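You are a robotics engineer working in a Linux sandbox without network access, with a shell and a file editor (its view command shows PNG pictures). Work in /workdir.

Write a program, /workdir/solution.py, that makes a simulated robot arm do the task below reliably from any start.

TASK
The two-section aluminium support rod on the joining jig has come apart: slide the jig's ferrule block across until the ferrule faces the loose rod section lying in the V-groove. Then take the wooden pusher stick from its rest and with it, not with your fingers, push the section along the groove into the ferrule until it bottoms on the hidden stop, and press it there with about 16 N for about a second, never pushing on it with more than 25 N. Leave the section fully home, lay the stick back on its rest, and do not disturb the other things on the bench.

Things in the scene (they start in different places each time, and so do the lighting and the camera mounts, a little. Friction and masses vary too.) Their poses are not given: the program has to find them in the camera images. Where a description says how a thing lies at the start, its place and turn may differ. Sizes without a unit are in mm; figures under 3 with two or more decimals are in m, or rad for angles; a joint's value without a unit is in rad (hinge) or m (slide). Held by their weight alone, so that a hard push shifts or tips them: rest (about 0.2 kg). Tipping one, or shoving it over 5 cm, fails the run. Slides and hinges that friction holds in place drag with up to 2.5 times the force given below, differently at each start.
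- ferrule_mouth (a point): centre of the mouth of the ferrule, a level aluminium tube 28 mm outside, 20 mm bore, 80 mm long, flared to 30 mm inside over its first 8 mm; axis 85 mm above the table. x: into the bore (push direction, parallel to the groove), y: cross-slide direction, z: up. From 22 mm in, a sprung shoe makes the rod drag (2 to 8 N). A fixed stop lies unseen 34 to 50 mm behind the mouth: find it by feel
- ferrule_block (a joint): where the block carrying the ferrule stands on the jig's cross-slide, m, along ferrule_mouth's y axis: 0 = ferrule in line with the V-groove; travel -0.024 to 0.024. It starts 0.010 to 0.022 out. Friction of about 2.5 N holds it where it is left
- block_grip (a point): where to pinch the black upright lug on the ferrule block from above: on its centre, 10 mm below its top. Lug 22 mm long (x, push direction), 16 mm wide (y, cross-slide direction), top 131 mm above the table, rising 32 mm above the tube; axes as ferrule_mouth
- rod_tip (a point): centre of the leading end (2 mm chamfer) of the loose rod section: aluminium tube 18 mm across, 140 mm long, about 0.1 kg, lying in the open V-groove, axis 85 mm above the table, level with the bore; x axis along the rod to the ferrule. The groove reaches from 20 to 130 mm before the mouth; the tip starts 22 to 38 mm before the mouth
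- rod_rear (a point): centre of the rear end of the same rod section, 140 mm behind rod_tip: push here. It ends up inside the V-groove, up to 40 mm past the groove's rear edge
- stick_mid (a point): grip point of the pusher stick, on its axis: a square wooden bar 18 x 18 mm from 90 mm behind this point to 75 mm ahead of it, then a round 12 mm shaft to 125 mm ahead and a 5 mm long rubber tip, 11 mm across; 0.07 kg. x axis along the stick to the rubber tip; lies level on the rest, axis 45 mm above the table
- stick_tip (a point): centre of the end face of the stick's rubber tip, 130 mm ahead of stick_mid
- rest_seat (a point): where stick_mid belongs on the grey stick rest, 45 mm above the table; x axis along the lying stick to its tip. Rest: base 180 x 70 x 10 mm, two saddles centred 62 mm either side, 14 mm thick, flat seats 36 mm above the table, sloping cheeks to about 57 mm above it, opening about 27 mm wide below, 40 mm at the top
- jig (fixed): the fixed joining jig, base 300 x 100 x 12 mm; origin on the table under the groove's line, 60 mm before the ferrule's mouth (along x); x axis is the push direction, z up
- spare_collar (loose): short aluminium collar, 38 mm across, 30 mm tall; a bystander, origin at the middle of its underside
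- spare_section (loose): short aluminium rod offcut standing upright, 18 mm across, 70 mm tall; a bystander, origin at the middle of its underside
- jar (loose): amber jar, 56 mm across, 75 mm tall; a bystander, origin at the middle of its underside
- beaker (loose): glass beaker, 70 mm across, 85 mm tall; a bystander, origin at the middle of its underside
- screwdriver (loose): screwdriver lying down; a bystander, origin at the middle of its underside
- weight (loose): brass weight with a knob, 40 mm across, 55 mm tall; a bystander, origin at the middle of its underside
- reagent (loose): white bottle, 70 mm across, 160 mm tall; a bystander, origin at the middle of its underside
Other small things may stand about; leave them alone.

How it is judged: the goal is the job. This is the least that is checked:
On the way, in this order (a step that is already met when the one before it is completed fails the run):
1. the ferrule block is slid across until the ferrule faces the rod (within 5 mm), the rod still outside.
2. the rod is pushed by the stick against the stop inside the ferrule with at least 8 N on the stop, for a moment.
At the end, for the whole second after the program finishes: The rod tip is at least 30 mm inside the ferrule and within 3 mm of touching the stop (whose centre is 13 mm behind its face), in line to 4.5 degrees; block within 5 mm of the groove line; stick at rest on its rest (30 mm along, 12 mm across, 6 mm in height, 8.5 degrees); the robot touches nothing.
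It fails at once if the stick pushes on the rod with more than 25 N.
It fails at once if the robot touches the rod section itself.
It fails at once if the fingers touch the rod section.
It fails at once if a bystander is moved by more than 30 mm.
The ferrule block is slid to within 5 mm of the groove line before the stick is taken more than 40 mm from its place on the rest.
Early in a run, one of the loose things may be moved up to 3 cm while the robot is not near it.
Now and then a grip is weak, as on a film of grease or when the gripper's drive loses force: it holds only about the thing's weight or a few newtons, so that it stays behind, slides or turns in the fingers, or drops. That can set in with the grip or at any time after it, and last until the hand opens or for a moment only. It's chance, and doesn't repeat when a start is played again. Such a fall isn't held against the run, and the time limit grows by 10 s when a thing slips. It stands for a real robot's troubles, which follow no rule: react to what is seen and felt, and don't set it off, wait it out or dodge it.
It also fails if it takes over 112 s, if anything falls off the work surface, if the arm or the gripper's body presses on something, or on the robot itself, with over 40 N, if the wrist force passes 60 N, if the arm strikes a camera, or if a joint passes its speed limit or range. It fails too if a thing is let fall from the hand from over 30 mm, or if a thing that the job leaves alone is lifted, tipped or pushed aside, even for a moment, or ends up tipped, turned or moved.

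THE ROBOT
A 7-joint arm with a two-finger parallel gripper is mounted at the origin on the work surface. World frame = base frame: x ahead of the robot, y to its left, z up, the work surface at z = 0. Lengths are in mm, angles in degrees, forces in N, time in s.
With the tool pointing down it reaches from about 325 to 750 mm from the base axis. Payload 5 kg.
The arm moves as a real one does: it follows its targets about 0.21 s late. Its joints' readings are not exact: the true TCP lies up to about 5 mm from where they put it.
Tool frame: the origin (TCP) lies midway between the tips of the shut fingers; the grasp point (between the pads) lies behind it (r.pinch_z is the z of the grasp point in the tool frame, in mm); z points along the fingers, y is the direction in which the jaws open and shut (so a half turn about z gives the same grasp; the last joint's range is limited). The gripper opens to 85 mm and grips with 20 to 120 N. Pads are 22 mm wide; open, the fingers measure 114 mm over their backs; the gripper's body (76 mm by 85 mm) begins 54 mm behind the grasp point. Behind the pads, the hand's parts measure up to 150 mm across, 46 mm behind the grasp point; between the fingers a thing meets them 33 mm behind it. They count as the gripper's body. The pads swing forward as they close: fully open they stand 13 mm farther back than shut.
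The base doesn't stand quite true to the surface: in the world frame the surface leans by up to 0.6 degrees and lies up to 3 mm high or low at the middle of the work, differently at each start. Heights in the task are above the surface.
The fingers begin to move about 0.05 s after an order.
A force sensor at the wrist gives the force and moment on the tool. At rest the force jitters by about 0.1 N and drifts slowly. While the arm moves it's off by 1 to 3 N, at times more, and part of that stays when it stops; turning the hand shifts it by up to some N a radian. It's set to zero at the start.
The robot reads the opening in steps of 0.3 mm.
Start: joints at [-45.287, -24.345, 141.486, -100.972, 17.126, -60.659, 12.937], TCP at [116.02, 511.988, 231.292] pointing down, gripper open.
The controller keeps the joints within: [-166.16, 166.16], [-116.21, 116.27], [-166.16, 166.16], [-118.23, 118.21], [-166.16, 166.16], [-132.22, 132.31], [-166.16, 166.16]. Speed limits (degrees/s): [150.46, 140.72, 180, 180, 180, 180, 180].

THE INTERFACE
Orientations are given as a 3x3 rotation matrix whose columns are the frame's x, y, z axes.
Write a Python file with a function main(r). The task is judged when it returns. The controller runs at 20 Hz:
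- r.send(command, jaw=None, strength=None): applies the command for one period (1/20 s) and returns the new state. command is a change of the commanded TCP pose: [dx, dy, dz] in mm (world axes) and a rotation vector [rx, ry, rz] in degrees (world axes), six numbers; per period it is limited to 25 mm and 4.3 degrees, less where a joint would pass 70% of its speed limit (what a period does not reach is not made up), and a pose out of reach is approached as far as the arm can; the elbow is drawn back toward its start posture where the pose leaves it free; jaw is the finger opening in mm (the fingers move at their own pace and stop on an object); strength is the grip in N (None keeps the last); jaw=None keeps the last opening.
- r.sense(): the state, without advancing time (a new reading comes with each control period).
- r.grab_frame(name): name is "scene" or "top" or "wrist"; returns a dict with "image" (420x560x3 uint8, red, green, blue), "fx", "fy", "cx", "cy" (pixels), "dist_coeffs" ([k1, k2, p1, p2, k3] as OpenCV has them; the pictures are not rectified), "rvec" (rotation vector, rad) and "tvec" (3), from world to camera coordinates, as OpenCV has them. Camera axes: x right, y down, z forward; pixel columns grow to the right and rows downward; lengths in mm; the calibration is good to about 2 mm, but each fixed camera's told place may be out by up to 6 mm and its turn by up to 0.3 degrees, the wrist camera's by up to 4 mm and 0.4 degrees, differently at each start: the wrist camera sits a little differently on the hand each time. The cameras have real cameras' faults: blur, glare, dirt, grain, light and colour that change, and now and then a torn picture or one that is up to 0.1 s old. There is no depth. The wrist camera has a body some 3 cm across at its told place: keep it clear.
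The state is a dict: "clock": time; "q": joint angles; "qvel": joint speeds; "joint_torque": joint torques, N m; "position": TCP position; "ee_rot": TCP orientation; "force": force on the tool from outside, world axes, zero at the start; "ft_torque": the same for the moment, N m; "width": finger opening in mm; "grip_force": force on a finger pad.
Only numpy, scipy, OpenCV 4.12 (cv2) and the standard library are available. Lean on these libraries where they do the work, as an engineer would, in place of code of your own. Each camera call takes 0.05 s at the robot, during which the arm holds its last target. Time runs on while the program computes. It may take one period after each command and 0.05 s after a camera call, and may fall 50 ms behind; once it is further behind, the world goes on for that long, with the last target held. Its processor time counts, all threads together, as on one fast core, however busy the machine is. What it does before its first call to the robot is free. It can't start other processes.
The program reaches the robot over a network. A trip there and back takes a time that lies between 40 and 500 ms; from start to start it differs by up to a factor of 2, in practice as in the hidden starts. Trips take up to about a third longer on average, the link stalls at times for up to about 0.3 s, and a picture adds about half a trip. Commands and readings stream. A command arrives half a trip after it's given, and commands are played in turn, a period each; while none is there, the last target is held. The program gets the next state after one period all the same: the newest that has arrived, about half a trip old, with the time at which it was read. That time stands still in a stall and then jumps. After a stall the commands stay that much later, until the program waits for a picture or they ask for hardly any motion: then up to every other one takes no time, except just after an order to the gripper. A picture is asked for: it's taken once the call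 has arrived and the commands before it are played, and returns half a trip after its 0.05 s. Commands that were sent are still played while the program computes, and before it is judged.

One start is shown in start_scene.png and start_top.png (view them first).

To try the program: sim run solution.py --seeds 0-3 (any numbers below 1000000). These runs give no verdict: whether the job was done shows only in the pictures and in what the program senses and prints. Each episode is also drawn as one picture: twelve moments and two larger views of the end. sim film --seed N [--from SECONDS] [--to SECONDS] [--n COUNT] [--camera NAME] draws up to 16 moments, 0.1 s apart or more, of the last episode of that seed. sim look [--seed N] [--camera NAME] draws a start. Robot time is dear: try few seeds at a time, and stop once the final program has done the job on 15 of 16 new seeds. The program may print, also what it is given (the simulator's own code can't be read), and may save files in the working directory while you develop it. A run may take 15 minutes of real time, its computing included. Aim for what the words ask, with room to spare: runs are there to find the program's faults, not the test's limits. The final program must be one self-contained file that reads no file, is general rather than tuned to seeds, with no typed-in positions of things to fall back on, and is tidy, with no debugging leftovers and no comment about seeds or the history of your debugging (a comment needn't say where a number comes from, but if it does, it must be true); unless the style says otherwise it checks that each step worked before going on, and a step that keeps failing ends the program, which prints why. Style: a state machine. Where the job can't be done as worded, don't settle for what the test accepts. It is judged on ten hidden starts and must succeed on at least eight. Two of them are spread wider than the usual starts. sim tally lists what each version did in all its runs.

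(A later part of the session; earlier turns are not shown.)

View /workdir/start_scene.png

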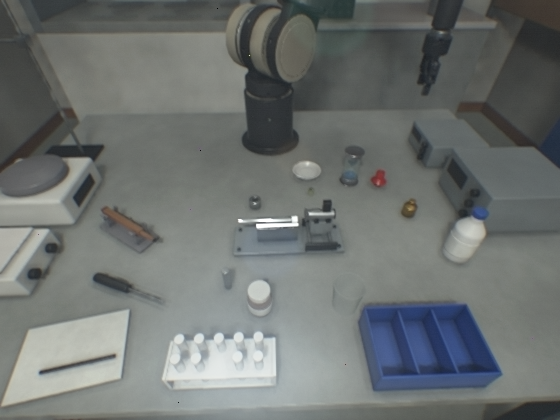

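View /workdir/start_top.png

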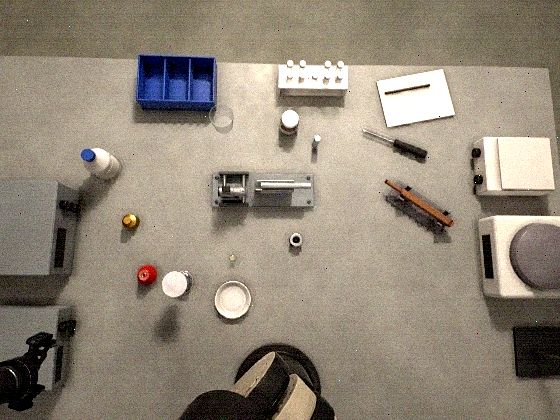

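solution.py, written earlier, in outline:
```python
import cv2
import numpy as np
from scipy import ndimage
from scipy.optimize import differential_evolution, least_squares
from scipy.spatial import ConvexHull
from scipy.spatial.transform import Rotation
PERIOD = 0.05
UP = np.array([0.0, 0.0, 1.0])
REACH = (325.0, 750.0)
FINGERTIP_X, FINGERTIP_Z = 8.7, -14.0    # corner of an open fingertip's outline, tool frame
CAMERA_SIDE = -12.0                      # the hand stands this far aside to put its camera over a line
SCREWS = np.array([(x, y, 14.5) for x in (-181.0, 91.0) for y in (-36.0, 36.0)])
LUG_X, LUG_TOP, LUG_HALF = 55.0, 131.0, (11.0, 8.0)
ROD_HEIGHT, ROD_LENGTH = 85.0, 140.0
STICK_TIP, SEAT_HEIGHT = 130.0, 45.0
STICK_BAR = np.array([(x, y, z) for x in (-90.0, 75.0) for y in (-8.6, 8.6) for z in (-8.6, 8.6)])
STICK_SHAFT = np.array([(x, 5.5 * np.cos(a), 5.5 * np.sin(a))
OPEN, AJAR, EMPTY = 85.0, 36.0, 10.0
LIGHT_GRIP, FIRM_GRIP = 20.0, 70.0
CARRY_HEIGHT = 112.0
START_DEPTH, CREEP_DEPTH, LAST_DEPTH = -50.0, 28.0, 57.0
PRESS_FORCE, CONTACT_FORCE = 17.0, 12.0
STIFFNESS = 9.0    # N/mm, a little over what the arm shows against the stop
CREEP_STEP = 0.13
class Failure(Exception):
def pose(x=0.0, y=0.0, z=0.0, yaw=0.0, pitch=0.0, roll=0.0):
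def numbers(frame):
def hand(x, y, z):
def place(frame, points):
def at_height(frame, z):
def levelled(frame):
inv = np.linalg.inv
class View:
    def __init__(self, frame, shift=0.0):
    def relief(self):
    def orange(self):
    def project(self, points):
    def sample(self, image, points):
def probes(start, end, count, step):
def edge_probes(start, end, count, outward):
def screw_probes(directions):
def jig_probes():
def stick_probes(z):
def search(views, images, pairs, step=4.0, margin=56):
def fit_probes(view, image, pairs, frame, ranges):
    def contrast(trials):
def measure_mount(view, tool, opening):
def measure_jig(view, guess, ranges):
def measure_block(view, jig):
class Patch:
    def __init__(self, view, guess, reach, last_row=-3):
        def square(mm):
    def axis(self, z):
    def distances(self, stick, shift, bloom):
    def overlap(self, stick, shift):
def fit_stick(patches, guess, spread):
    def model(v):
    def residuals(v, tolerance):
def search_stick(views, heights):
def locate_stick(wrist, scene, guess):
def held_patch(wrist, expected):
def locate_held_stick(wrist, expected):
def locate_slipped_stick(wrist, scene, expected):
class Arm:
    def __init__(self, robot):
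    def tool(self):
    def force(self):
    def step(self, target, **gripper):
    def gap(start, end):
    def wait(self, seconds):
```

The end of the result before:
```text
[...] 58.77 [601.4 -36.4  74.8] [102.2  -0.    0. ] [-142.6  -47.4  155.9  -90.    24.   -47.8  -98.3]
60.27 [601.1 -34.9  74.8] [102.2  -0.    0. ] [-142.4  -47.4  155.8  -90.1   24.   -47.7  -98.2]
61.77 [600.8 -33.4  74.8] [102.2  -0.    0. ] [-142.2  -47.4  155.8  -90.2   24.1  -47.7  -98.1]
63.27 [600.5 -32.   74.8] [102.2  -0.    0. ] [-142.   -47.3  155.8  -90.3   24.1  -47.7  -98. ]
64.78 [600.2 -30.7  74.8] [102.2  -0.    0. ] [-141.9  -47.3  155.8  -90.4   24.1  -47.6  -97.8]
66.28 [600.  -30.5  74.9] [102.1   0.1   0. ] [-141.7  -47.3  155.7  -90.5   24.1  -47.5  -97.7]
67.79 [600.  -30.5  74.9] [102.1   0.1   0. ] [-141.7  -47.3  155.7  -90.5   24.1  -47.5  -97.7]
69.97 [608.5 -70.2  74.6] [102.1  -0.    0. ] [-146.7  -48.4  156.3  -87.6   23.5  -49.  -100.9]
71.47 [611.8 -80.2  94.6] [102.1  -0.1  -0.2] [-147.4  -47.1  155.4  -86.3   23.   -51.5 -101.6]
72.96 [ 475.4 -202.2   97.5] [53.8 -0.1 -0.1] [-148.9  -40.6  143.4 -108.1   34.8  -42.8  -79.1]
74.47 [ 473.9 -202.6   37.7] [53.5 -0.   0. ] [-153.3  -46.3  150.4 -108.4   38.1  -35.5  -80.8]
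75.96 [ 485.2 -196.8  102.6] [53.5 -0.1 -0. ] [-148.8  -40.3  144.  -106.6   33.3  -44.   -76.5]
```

```bash
cd /workdir; cat > ik.py <<'E'
import numpy as np,pickle
from scipy.spatial.transform import Rotation as Ro
np.set_printoptions(precision=1,suppress=True,linewidth=200)
AX=np.array([(0,0,1),(0,1,0),(0,0,1),(0,-1,0),(0,0,1),(0,-1,0),(0,0,1.)])
PT=np.array([(0,0,0),(0,0,362.65),(0,110.5,0),(0,0,783.83),(0,14.83,0),(0,0,1124.06),(0,-54.37,0)])/1e3
P0=np.array([0,-54.37,1496.97])/1e3;R0=np.diag([-1,-1,1.])
Q0=np.radians([-45.287,-24.345,141.486,-100.972,17.126,-60.659,12.937]);LIM=np.radians([166.16,116.21,166.16,118.21,166.16,132.22,166.16])
import cv2
def fk(q):
    R=np.eye(3);t=np.zeros(3);A=[];B=[]
    for i in range(7):
        A.append(R@AX[i]);B.append(t+R@PT[i]);Ri=cv2.Rodrigues(q[i]*AX[i])[0];t=t+R@(PT[i]-Ri@PT[i]);R=R@Ri
    p=t+R@P0;A=np.array(A);B=np.array(B)
    return p,R@R0,np.r_[np.cross(A,p-B).T,A.T],B
def step(q,c,n,lam,k,w=1):
    p,R,_,_=fk(q);pt=p+np.array(c[:3])/1e3;Rt=cv2.Rodrigues(np.radians(np.array(c[3:],float)))[0]@R;q1=q
    W=np.array([1,1,1,w,w,w])
    for i in range(n):
        p,R,J,_=fk(q);e=np.r_[pt-p,Ro.from_matrix(Rt@R.T).as_rotvec()]*W;J=J*W[:,None]
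        Ji=J.T@np.linalg.inv(J@J.T+lam**2*np.eye(6))
        q=np.clip(q+Ji@e+(i==0)*k*(np.eye(7)-np.linalg.pinv(J)@J)@(Q0-q),-LIM,LIM)
    d=np.abs(q-q1).max()/np.radians(5.3)
    return q1+(q-q1)/max(d,1)
if __name__=='__main__':
    fr,st,cm,ex=pickle.load(open('d/run_2.pkl','rb'))
    t=np.array([s['clock'] for s in st]); idx=[np.searchsorted(t,x) for x in (15.5,21.6,23.1)]
    print([st[i]['q'] for i in idx],st[-1]['position'])
    for n,lam,k in [(3,.01,.001),(5,.01,.001),(8,.01,.001),(12,.01,.001),(20,.01,.001),(8,.05,.001),(8,.01,.003)]:
        q=Q0;out=[]
        for i,c in enumerate(cm):
            q=step(q,c[0],n,lam,k)
            if i in idx[:2]: out+=[np.degrees(q),fk(q)[0]*1e3]
        print(n,lam,k,*out,fk(q)[0]*1e3)
E
python3 ik.py; python3 - <<'E'
import pickle,numpy as np
fr,st,cm,ex=pickle.load(open('/workdir/d/run_2.pkl','rb'))
for s,c in zip(st,cm):
    if 18.9<s['clock']<20.8: print(round(s['clock'],2),np.round(s['position'],1),np.round(c[0],1))
E
```

```text
[array([-102.6,  -31.5,  146. ,  -88.2,   18.6,  -66. ,  -38.7]), array([-166.1,  -57.2,  114.2,  -85. ,   53.4,  -72.8, -105.7]), array([-166.1,  -73.2,  111.8,  -95. ,   74. ,  -66.4, -122.4])] [ 419.6 -379.7   55.2]
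3 0.01 0.001 [-103.3  -30.9  147.5  -88.3   17.6  -65.9  -37.8] [506.4 273.5 238.7] [-166.2  -37.7  145.2  -89.2   23.6  -60.6  -81.4] [ 486.  -328.6  189.2] [ 497.5 -286.    33.8]
5 0.01 0.001 [-103.3  -30.9  147.5  -88.3   17.6  -65.9  -37.8] [506.4 273.5 238.7] [-166.2  -38.6  143.3  -89.    25.3  -60.9  -82.9] [ 481.8 -335.5  189.2] [ 492.  -297.3   33.8]
8 0.01 0.001 [-103.3  -30.9  147.5  -88.3   17.6  -65.9  -37.8] [506.4 273.5 238.7] [-166.2  -39.7  140.9  -88.7   27.4  -61.4  -84.7] [ 476.9 -343.2  189.2] [ 485.5 -309.8   33.8]
12 0.01 0.001 [-103.3  -30.9  147.5  -88.3   17.6  -65.9  -37.8] [506.4 273.5 238.7] [-166.2  -41.   138.5  -88.5   29.5  -61.9  -86.6] [ 472.2 -350.4  189.2] [ 479.  -321.4   33.8]
20 0.01 0.001 [-103.3  -30.9  147.5  -88.3   17.6  -65.9  -37.8] [506.4 273.5 238.7] [-166.2  -42.8  135.1  -88.    32.7  -62.8  -89.3] [ 466.1 -359.3  189.1] [ 470.6 -335.7   33.8]
8 0.05 0.001 [-103.3  -30.9  147.5  -88.3   17.6  -65.9  -37.8] [506.4 273.5 238.7] [-166.2  -39.6  141.   -88.9   27.2  -61.3  -84.5] [ 476.3 -343.1  189.3] [ 484.3 -309.7   34.1]
8 0.01 0.003 [-103.7  -30.6  148.3  -88.3   17.1  -65.9  -37.3] [506.4 273.5 238.7] [-166.2  -39.3  141.8  -88.8   26.6  -61.2  -84. ] [ 479.  -340.2  189.2] [ 488.5 -304.5   33.8]
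18.95 [ 453.7 -297.3  197.3] [-0.5 -5.2 -0.4 -0.   0.  -0.2]
18.97 [ 453.3 -300.2  197.1] [-0.4 -4.7 -0.3 -0.   0.  -0.2]
18.97 [ 453.3 -300.2  197.1] [-0.4 -4.2 -0.3 -0.   0.  -0.2]
18.97 [ 453.3 -300.2  197.1] [-0.3 -3.7 -0.3 -0.   0.  -0.2]
19.14 [ 450.5 -327.5  195.3] [-0.3 -3.2 -0.2 -0.   0.  -0.1]
19.2 [ 449.6 -335.9  194.9] [-0.2 -2.6 -0.2 -0.   0.  -0.1]
19.23 [ 449.  -340.5  194.6] [-0.2 -2.1 -0.2 -0.   0.  -0.1]
19.29 [ 447.6 -348.2  193.8] [-0.1 -1.5 -0.1 -0.   0.  -0.1]
19.35 [ 446.5 -354.   192.5] [-0.1 -0.9 -0.1 -0.   0.  -0. ]
19.4 [ 446.3 -357.3  191.8] [-0.  -0.3 -0.  -0.   0.  -0. ]
19.44 [ 446.4 -360.2  191.7] [0. 0. 0. 0. 0. 0.]
19.5 [ 446.4 -364.7  192. ] [0. 0. 0. 0. 0. 0.]
19.54 [ 446.  -368.2  192.2] [0. 0. 0. 0. 0. 0.]
19.6 [ 445.3 -372.8  192.2] [0. 0. 0. 0. 0. 0.]
19.66 [ 444.5 -376.6  191.8] [0. 0. 0. 0. 0. 0.]
19.71 [ 443.9 -379.2  191.5] [0. 0. 0. 0. 0. 0.]
19.75 [ 443.2 -381.4  191.1] [0. 0. 0. 0. 0. 0.]
19.79 [ 442.4 -383.9  190.5] [0. 0. 0. 0. 0. 0.]
19.83 [ 441.5 -386.2  189.3] [0. 0. 0. 0. 0. 0.]
19.91 [ 440.7 -387.7  186.3] [0. 0. 0. 0. 0. 0.]
19.95 [ 441.  -387.2  185.3] [0. 0. 0. 0. 0. 0.]
20.0 [ 442.3 -386.   185.2] [0. 0. 0. 0. 0. 0.]
20.05 [ 443.9 -384.9  186.6] [0. 0. 0. 0. 0. 0.]
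20.09 [ 445.3 -384.4  188.4] [0. 0. 0. 0. 0. 0.]
20.15 [ 446.9 -384.   191.2] [0. 0. 0. 0. 0. 0.]
20.21 [ 447.9 -384.   193.1] [0. 0. 0. 0. 0. 0.]
20.25 [ 448.2 -384.   193.8] [0. 0. 0. 0. 0. 0.]
20.3 [ 448.2 -384.   193.7] [0. 0. 0. 0. 0. 0.]
20.35 [ 448. -384.  193.] [0. 0. 0. 0. 0. 0.]
20.39 [ 447.7 -384.   192.2] [0. 0. 0. 0. 0. 0.]
20.45 [ 447.2 -384.1  191. ] [0. 0. 0. 0. 0. 0.]
20.5 [ 446.8 -384.2  190.2] [0. 0. 0. 0. 0. 0.]
20.54 [ 446.6 -384.3  189.8] [0. 0. 0. 0. 0. 0.]
20.61 [ 446.4 -384.4  189.5] [0. 0. 0. 0. 0. 0.]
20.66 [ 446.4 -384.4  189.6] [0. 0. 0. 0. 0. 0.]
20.71 [ 446.5 -384.4  189.7] [0. 0. 0. 0. 0. 0.]
```

```bash
cd /workdir; cat > ik2.py <<'E'
from ik import *
np.set_printoptions(precision=4,suppress=True,linewidth=200)
rows=[]
def add(st,tmax):
    Q=np.radians([s['q'] for s in st]);t=np.array([s['clock'] for s in st])
    for a in range(0,len(st)-40,40):
        if t[a+40]>tmax or np.any(np.abs(Q[a:a+41])>LIM-.02): continue
        if t[a+40]-t[a]>2.4: continue
        y=0;X=np.zeros(7);n0=None
        for i in range(a,a+40):
            qm=(Q[i]+Q[i+1])/2;J=fk(qm)[2];n=np.linalg.svd(J)[2][-1];n*=np.sign(n[2])
            y+=n@(Q[i+1]-Q[i]);X+=n*(Q0-qm)
        rows.append(np.r_[y,X]);print(round(t[a],1),np.degrees(y).round(2),np.degrees(X/40).round(1),np.degrees(Q[a]).round(0))
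add(pickle.load(open('d/run_1.pkl','rb'))[1],99);add(pickle.load(open('d/run_2.pkl','rb'))[1],19);add(pickle.load(open('d/run_0.pkl','rb'))[1],10);add([l[2] for l in pickle.load(open('d/ex2.pkl','rb'))[1]],99)
R=np.array(rows);w,*_=np.linalg.lstsq(R[:,1:],R[:,0],rcond=None);print(w,np.std(R[:,0]),np.std(R[:,0]-R[:,1:]@w))
E
python3 ik2.py
```

```text
1.8 -0.57 [-2.9 -0.9  0.2  0.  -0.9  0.   4.7] [ -45.  -24.  141. -101.   17.  -61.   13.]
3.8 -3.68 [-20.    0.5  -3.7  -0.1  -0.6   0.1  29. ] [ -73.  -16.  142. -107.   12.  -60.  -27.]
8.3 -0.32 [-18.5   3.2  -5.9   0.1   2.8  -0.5  39.5] [-110.  -39.  152.  -94.   22.  -53.  -68.]
10.2 -0.09 [-18.4   3.3  -5.9   0.1   2.9  -0.6  39.7] [-110.  -40.  151.  -94.   22.  -53.  -69.]
12.3 -0.06 [-18.4   3.3  -5.9   0.1   2.9  -0.6  39.7] [-110.  -40.  152.  -94.   23.  -52.  -69.]
14.3 -0.01 [-18.2   3.5  -6.    0.2   3.2  -0.7  40.2] [-109.  -39.  151.  -93.   22.  -54.  -68.]
16.3 0.08 [-18.2   3.8  -6.6   0.2   3.6  -0.8  40.6] [-111.  -42.  153.  -94.   24.  -50.  -69.]
18.3 -0.1 [-19.2   3.3  -5.8   0.1   2.5  -0.3  38.2] [-112.  -43.  153.  -91.   23.  -51.  -70.]
25.5 1.12 [-25.9   2.6  -2.4  -0.3   4.9  -1.6  44.3] [-144.  -30.  140. -103.   23.  -55.  -66.]
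27.5 0.16 [-25.2   3.5  -5.4  -0.4   7.3  -2.9  49.2] [-154.  -41.  153. -109.   30.  -37.  -73.]
29.5 0.11 [-25.2   3.5  -5.6  -0.4   7.4  -2.9  49.3] [-154.  -41.  153. -109.   30.  -37.  -73.]
31.5 0.12 [-25.1   3.6  -5.7  -0.4   7.5  -3.   49.4] [-154.  -41.  153. -109.   30.  -36.  -73.]
33.5 0.1 [-25.3   3.5  -5.6  -0.4   7.3  -2.9  49.2] [-155.  -42.  154. -109.   30.  -36.  -73.]
35.5 0.12 [-24.9   3.6  -5.9  -0.5   7.6  -3.1  49.7] [-153.  -40.  152. -109.   29.  -38.  -72.]
40.9 -6.83 [-30.3   3.2  -8.3  -0.1   2.5  -1.   49.3] [-152.  -37.  150. -109.   27.  -41.  -71.]
48.3 -0.46 [-26.    4.5  -8.1   0.3   3.7  -1.   54.9] [-145.  -48.  156.  -89.   23.  -48.  -99.]
50.3 -0.21 [-25.8   4.6  -8.    0.3   3.9  -1.   55. ] [-144.  -48.  156.  -89.   24.  -48.  -99.]
52.3 -0.06 [-25.6   4.6  -7.9   0.3   4.   -1.   55. ] [-144.  -48.  156.  -89.   24.  -48.  -99.]
54.3 -0.01 [-25.5   4.6  -7.9   0.3   4.   -1.1  55. ] [-143.  -48.  156.  -90.   24.  -48.  -99.]
56.3 0.0 [-25.4   4.6  -7.8   0.3   4.   -1.1  54.9] [-143.  -47.  156.  -90.   24.  -48.  -99.]
58.3 0.01 [-25.4   4.6  -7.8   0.3   4.1  -1.1  54.9] [-143.  -47.  156.  -90.   24.  -48.  -98.]
60.3 0.01 [-25.3   4.5  -7.8   0.3   4.1  -1.1  54.9] [-142.  -47.  156.  -90.   24.  -48.  -98.]
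62.3 0.01 [-25.2   4.5  -7.8   0.3   4.1  -1.1  54.9] [-142.  -47.  156.  -90.   24.  -48.  -98.]
64.3 0.01 [-25.2   4.5  -7.7   0.3   4.1  -1.1  54.8] [-142.  -47.  156.  -90.   24.  -48.  -98.]
69.0 -0.16 [-26.1   4.6  -8.1   0.3   3.8  -1.   55.1] [-142.  -47.  156.  -90.   24.  -48.  -98.]
71.0 2.04 [-24.7   4.5  -5.    0.1   5.9  -1.5  53.4] [-148.  -49.  156.  -87.   23.  -49. -102.]
73.0 1.53 [-20.9   4.9  -3.2  -0.5  11.8  -4.1  53. ] [-149.  -41.  143. -108.   35.  -43.  -79.]
75.0 4.87 [-21.5   3.9  -0.9  -0.3   8.5  -2.5  48.4] [-153.  -46.  151. -108.   38.  -35.  -81.]
7.0 0.32 [-16.6   2.7  -4.4   0.1   2.3  -0.3  24.4] [-102.  -31.  146.  -89.   18.  -66.  -40.]
9.0 0.41 [-15.6   3.7  -6.    0.2   3.8  -1.   25.8] [-102.  -41.  152.  -96.   24.  -49.  -39.]
11.0 0.29 [-16.3   3.8  -6.3   0.2   3.5  -0.7  25.5] [-104.  -42.  153.  -94.   24.  -50.  -39.]
15.8 -0.63 [-20.8  -0.   -0.4  -0.1  -0.2   0.   25.6] [-103.  -31.  146.  -88.   19.  -66.  -39.]
5.7 -3.98 [-29.9  -1.1  -3.5   0.2  -2.   -0.   20.4] [-109.  -15.  148. -105.    9.  -62.  -42.]
0.0 9.09 [0.1 4.  2.4 0.4 2.  0.7 1. ] [ -45.  -24.  141. -101.   17.  -61.   13.]
2.0 21.93 [-14.8  10.8  -3.7   1.1   5.2   2.    1.7] [ -57.   11.  142. -112.   -7.  -77.   26.]
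4.3 30.87 [-29.5  11.7   1.    0.8   6.1   2.5  -7.2] [ -76.   10.  151. -111.   -5.  -77.   12.]
9.0 -2.79 [-23.5  -0.3  -2.8   0.   -0.4  -0.1  28.5] [-108.  -15.  143. -113.   11.  -56.  -48.]
[-0.0033  0.035   0.0212  0.0563  0.0167  0.0258 -0.0026] 0.11321677664461477 0.016220712688301966
```

```bash
cd /workdir; cat > ik3.py <<'E'
from ik import *
WN=np.array([0,1,1,1,1,1,0.])
def step(q,c,k=.015,lam=.02,n=6,pose=None):
    p,R,_,_=fk(q);pt=p+np.array(c[:3])/1e3;Rt=cv2.Rodrigues(np.radians(np.array(c[3:],float)))[0]@R;q1=q
    if pose is not None: pt,Rt=pose[:3,3]/1e3,pose[:3,:3]
    for i in range(n):
        p,R,J,_=fk(q);e=np.r_[pt-p,cv2.Rodrigues(Rt@R.T)[0].ravel()]
        if i and np.abs(e).max()<2e-5: break
        kk=(k if np.abs(e).max()>1e-4 else k/6)*(i==0)
        free=np.ones(7)
        for _ in range(3):
            Jf=J*free;Ji=Jf.T@np.linalg.inv(Jf@Jf.T+lam**2*np.eye(6))
            d=Ji@e+kk*free*((np.eye(7)-np.linalg.pinv(Jf)@Jf)@(WN*(Q0-q)))
            bad=(np.abs(q)>=LIM-1e-9)&(d*q>0)
            if not bad.any(): break
            free[bad]=0
        q=np.clip(q+d,-LIM,LIM)
    d=np.abs((q-q1)/np.radians([5.27,4.9,6.3,6.3,6.3,6.3,6.3])).max()
    return q1+(q-q1)/max(d,1)
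if __name__=='__main__':
    o,log=pickle.load(open('d/ex2.pkl','rb'));pp=[(o[0][2]['position']*0+log[0][0],log[0][1])]+[(l[0],l[1]) for l in log]
    ce=[(np.r_[b[0]-a[0],Ro.from_matrix(b[1]@a[1].T).as_rotvec(degrees=True)],) for a,b in zip(pp,pp[1:])]
    for name,st,cm,ts in [('r2',*pickle.load(open('d/run_2.pkl','rb'))[1:3],(5.8,15.5,21.6,23.3)),('r1',*pickle.load(open('d/run_1.pkl','rb'))[1:3],(37.6,48.3,74.5)),('ex2',[l[2] for l in log],ce,(3,6.3,8.5,13.2,15.8,19.7,22.1,27.2,29.4))]:
        t=np.array([s['clock'] for s in st]); idx=[np.searchsorted(t,x) for x in ts]
        res=[]
        for k in (.008,.015,.03):
            q=Q0;out=[]
            for i,c in enumerate(cm):
                q=step(q,c[0],k)
                if i in idx: out+=[np.degrees(q)[:3]]
            res.append(out)
        for j,i in enumerate(idx): print(name,st[i]['q'][:3],*[r[j] for r in res])
E
python3 ik3.py
```

```text
r2 [-102.2  -30.9  145.9] [-102.5  -30.6  146.6] [-102.4  -30.7  146.4] [-102.2  -30.8  146. ]
r2 [-102.6  -31.5  146. ] [-102.7  -31.2  146.3] [-102.6  -31.2  146.2] [-102.6  -31.2  146.1]
r2 [-166.1  -57.2  114.2] [-166.2  -55.3  116.7] [-166.2  -55.3  116.7] [-166.2  -55.3  116.7]
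r2 [-166.1  -75.   111.8] [-166.2  -77.8  111.5] [-166.2  -77.8  111.5] [-166.2  -77.8  111.5]
r1 [-155.9  -43.9  155.9] [-155.6  -44.2  155.1] [-155.9  -43.9  155.8] [-156.3  -43.5  156.7]
r1 [-144.5  -47.7  156.5] [-146.5  -46.3  160.5] [-145.9  -46.7  159.1] [-144.9  -47.3  157.2]
r1 [-153.3  -46.3  150.4] [-154.1  -45.4  152. ] [-154.1  -45.5  151.9] [-154.6  -44.9  153.1]
ex2 [-68.1   6.3 148.8] [-55.9  13.8 140.2] [-58.2  11.9 141.5] [-62.5   9.1 144.4]
ex2 [-99.7   1.8 138.7] [-75.   28.3 131.4] [-79.2  20.4 129.3] [-88.8   7.8 130.2]
ex2 [-107.9  -14.6  142.8] [-57.3  15.1  96.2] [-55.2  14.3  92.8] [-102.7  -17.3  134. ]
ex2 [-108.9  -26.5  125.7] [-38.3  13.7  56.4] [-37.   13.9  54.6] [-108.7  -26.   126. ]
ex2 [-165.1  -35.9  142.4] [-74.7  26.6  57.8] [-77.3  27.   61.5] [-166.2  -34.3  145.3]
ex2 [-106.1  -57.6   95.7] [-31.1  11.9  55.3] [-35.8  11.8  61.7] [-102.9  -47.3  103.4]
ex2 [-119.1  -98.5   47.2] [29.6 12.1 -3.2] [26.1 12.   0.1] [-115.5  -94.    53.8]
ex2 [-166.1  -54.9  117.1] [-49.   41.8  40. ] [-58.9  42.4  58.8] [-166.2  -55.8  117. ]
ex2 [-165.5  -61.1  120.8] [-52.7  45.5  42.7] [-62.7  47.8  61.3] [-166.2  -57.9  126.6]
```

```bash
cd /workdir; sed -i 's/for k in (.008,.015,.03)/for k in (.04,.05,.07)/' ik3.py; python3 ik3.py; cat > ik4.py <<'E'
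from ik3 import *
import solution as S
def glide(q,T0,T1,k,speed=250,log=None,hold=12):
    shift,spin=S.Arm.gap(T0,T1);L=np.linalg.norm(shift);sec=max(1.5*L/speed,1.5*np.linalg.norm(spin)/60,np.sqrt(L/150),.05)
    for u in np.r_[np.linspace(0,1,int(sec/.05)+2)[1:],np.ones(hold)]:
        a=u*u*(3-2*u);T=np.eye(4);T[:3,:3]=Ro.from_rotvec(a*spin,degrees=True).as_matrix()@T0[:3,:3];T[:3,3]=T0[:3,3]+a*shift
        q=step(q,np.zeros(6),k,pose=T)
        if log is not None: log.append((np.linalg.norm(fk(q)[0]*1e3-T[:3,3]),*np.degrees(q)))
    return q
def H(x,y,z,yaw): return S.pose(x,y,z,yaw)@S.hand(0,0,0)
def polar(r,az,z,yaw): return H(r*np.cos(np.radians(az)),r*np.sin(np.radians(az)),z,yaw)
def run(path,k,q=Q0,T=H(116,512,231.3,77.2),show=True):
    for T1 in path:
        log=[];q=glide(q,T,T1,k,log=log);T=T1;log=np.array(log)
        if show: print(T[:3,3],np.degrees(q),'err',log[:,0].max().round(1),'vmax',(np.abs(np.diff(log[:,1:],axis=0)).max()*20).round(),len(log)/20)
    return q,T
if __name__=='__main__':
    q,T=run([H(500,200,240,85)],.05)
    for r in (330,380,430):
      for z in (280,350,420):
        for az in (-20,-35,-50):
            q2,T2=run([polar(r,az,z,60)],.05,q,T,False);q3,_=run([H(450,-380,190,47)],.05,q2,T2,False)
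            print(r,z,az,np.degrees(q2),np.degrees(q3))
E
python3 ik4.py
```

```text
r2 [-102.2  -30.9  145.9] [-102.2  -30.9  145.8] [-102.1  -30.9  145.7] [-102.   -31.   145.5]
r2 [-102.6  -31.5  146. ] [-102.6  -31.3  146.1] [-102.5  -31.3  146. ] [-102.5  -31.3  145.9]
r2 [-166.1  -57.2  114.2] [-166.2  -55.3  116.7] [-166.2  -55.3  116.7] [-166.2  -55.3  116.7]
r2 [-166.1  -75.   111.8] [-166.2  -77.8  111.5] [-166.2  -77.8  111.5] [-166.2  -77.8  111.5]
r1 [-155.9  -43.9  155.9] [-156.5  -43.4  157. ] [-156.5  -43.3  157.1] [-156.6  -43.3  157.2]
r1 [-144.5  -47.7  156.5] [-144.6  -47.6  156.6] [-144.4  -47.7  156.2] [-144.3  -47.8  155.9]
r1 [-153.3  -46.3  150.4] [-155.   -44.6  153.9] [-155.3  -44.3  154.5] [-155.8  -43.9  155.5]
ex2 [-68.1   6.3 148.8] [-64.8   7.8 146.1] [-66.6   6.9 147.7] [-69.5   5.6 150.1]
ex2 [-99.7   1.8 138.7] [-95.4   3.7 135. ] [-99.7   1.9 138.9] [-104.3    0.5  143.5]
ex2 [-107.9  -14.6  142.8] [-104.9  -15.7  138.1] [-106.5  -14.9  140.8] [-108.   -14.3  143.2]
ex2 [-108.9  -26.5  125.7] [-108.8  -25.9  126.3] [-108.9  -25.7  126.5] [-108.9  -25.7  126.6]
ex2 [-165.1  -35.9  142.4] [-166.2  -34.3  145.4] [-166.2  -34.2  145.5] [-166.2  -34.1  145.7]
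ex2 [-106.1  -57.6   95.7] [-102.   -42.9  106.6] [-101.3  -39.3  109.1] [-100.6  -34.1  112.9]
ex2 [-119.1  -98.5   47.2] [-112.6  -91.2   59.1] [-110.9  -88.    63.2] [-111.6  -87.4   63.7]
ex2 [-166.1  -54.9  117.1] [-166.2  -57.1  117.1] [-166.2  -57.8  117.3] [-166.2  -57.9  117.4]
ex2 [-165.5  -61.1  120.8] [-166.2  -59.4  126.8] [-166.2  -60.2  126.9] [-166.2  -60.5  126.8]
[500. 200. 240.] [-103.2  -25.5  143.2  -97.1   16.8  -63.   -50.1] err 0.0 vmax 40.0 3.6
330 280 -20 [-136.2   16.5  166.2 -118.2   -3.1  -78.4  -28.9] [-166.2  -50.4  123.3  -86.4   44.1  -67.5  -97.7]
330 280 -35 [-151.2   16.5  166.2 -118.2   -3.1  -78.4  -43.9] [-166.2  -50.4  123.3  -86.4   44.1  -67.5  -97.7]
330 280 -50 [-166.2   16.5  166.2 -118.2   -3.1  -78.5  -58.8] [-166.2  -50.4  123.3  -86.4   44.1  -67.5  -97.7]
330 350 -20 [-116.    38.1  166.2 -118.2   -8.3  -99.1   -8.2] [-166.2  -50.4  123.3  -86.4   44.1  -67.5  -97.7]
330 350 -35 [-131.    38.1  166.2 -118.2   -8.3  -99.1  -23.2] [-166.2  -50.4  123.3  -86.4   44.1  -67.5  -97.7]
330 350 -50 [-146.    38.1  166.2 -118.2   -8.3  -99.1  -38.2] [-166.2  -50.4  123.3  -86.4   44.1  -67.5  -97.7]
330 420 -20 [-117.4   34.4  166.2 -109.1   -7.6 -104.6  -10.5] [ -87.8   38.6   83.8 -100.2  -39.3  -78.2  -43.2]
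330 420 -35 [-132.4   34.4  166.2 -109.1   -7.6 -104.6  -25.5] [ -87.7   38.5   83.6 -100.1  -39.2  -78.1  -43.3]
330 420 -50 [-147.4   34.4  166.2 -109.1   -7.6 -104.6  -40.5] [ -87.6   38.4   83.4 -100.1  -39.1  -78.   -43.4]
380 280 -20 [-140.9    9.7  166.2 -118.2   -2.1  -71.5  -33.9] [-166.2  -50.4  123.3  -86.4   44.1  -67.5  -97.7]
380 280 -35 [-155.9    9.7  166.2 -118.2   -2.1  -71.5  -48.9] [-166.2  -50.4  123.3  -86.4   44.1  -67.5  -97.7]
380 280 -50 [-166.2   13.4  166.2 -118.2   -3.2  -75.1  -58.8] [-166.2  -50.4  123.3  -86.4   44.1  -67.5  -97.7]
380 350 -20 [-134.6   18.8  166.2 -113.5   -4.4  -84.7  -27.3] [-166.2  -50.4  123.3  -86.4   44.1  -67.5  -97.7]
380 350 -35 [-149.6   18.8  166.2 -113.5   -4.4  -84.7  -42.3] [-166.2  -50.4  123.3  -86.4   44.1  -67.5  -97.7]
380 350 -50 [-164.6   18.8  166.2 -113.5   -4.4  -84.7  -57.3] [-166.2  -50.4  123.3  -86.4   44.1  -67.5  -97.7]
380 420 -20 [-132.8   19.8  166.2 -102.2   -4.7  -97.1  -26.5] [-166.2  -50.4  123.3  -86.4   44.1  -67.5  -97.7]
380 420 -35 [-147.8   19.8  166.2 -102.2   -4.7  -97.1  -41.5] [-166.2  -50.4  123.3  -86.4   44.1  -67.5  -97.7]
380 420 -50 [-162.8   19.8  166.2 -102.2   -4.7  -97.1  -56.5] [-166.2  -50.4  123.3  -86.4   44.1  -67.5  -97.7]
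430 280 -20 [-132.1    6.4  152.2 -117.    -3.2  -68.8  -38.6] [-166.2  -50.4  123.3  -86.4   44.1  -67.5  -97.7]
430 280 -35 [-152.7    4.1  157.4 -115.8   -1.7  -68.1  -54.6] [-166.2  -50.4  123.3  -86.4   44.1  -67.5  -97.7]
430 280 -50 [-166.2    4.7  156.  -116.1   -2.1  -68.2  -69.4] [-166.2  -50.4  123.3  -86.4   44.1  -67.5  -97.7]
430 350 -20 [-131.8   10.7  154.6 -107.5   -4.6  -82.2  -36.2] [-166.2  -50.4  123.3  -86.4   44.1  -67.5  -97.7]
430 350 -35 [-147.3   10.4  155.  -107.4   -4.4  -82.1  -51.4] [-166.2  -50.4  123.3  -86.4   44.1  -67.5  -97.7]
430 350 -50 [-165.     9.2  157.  -106.8   -3.6  -81.6  -67.2] [-166.2  -50.4  123.3  -86.4   44.1  -67.5  -97.7]
430 420 -20 [-132.8   11.   156.5  -96.    -4.4  -94.1  -36.2] [-166.2  -50.4  123.3  -86.4   44.1  -67.5  -97.7]
430 420 -35 [-148.2   10.8  156.9  -95.9   -4.2  -94.   -51.3] [-166.2  -50.4  123.3  -86.4   44.1  -67.5  -97.7]
430 420 -50 [-163.6   10.6  157.1  -95.9   -4.1  -93.9  -66.4] [-166.2  -50.4  123.3  -86.4   44.1  -67.5  -97.7]
```

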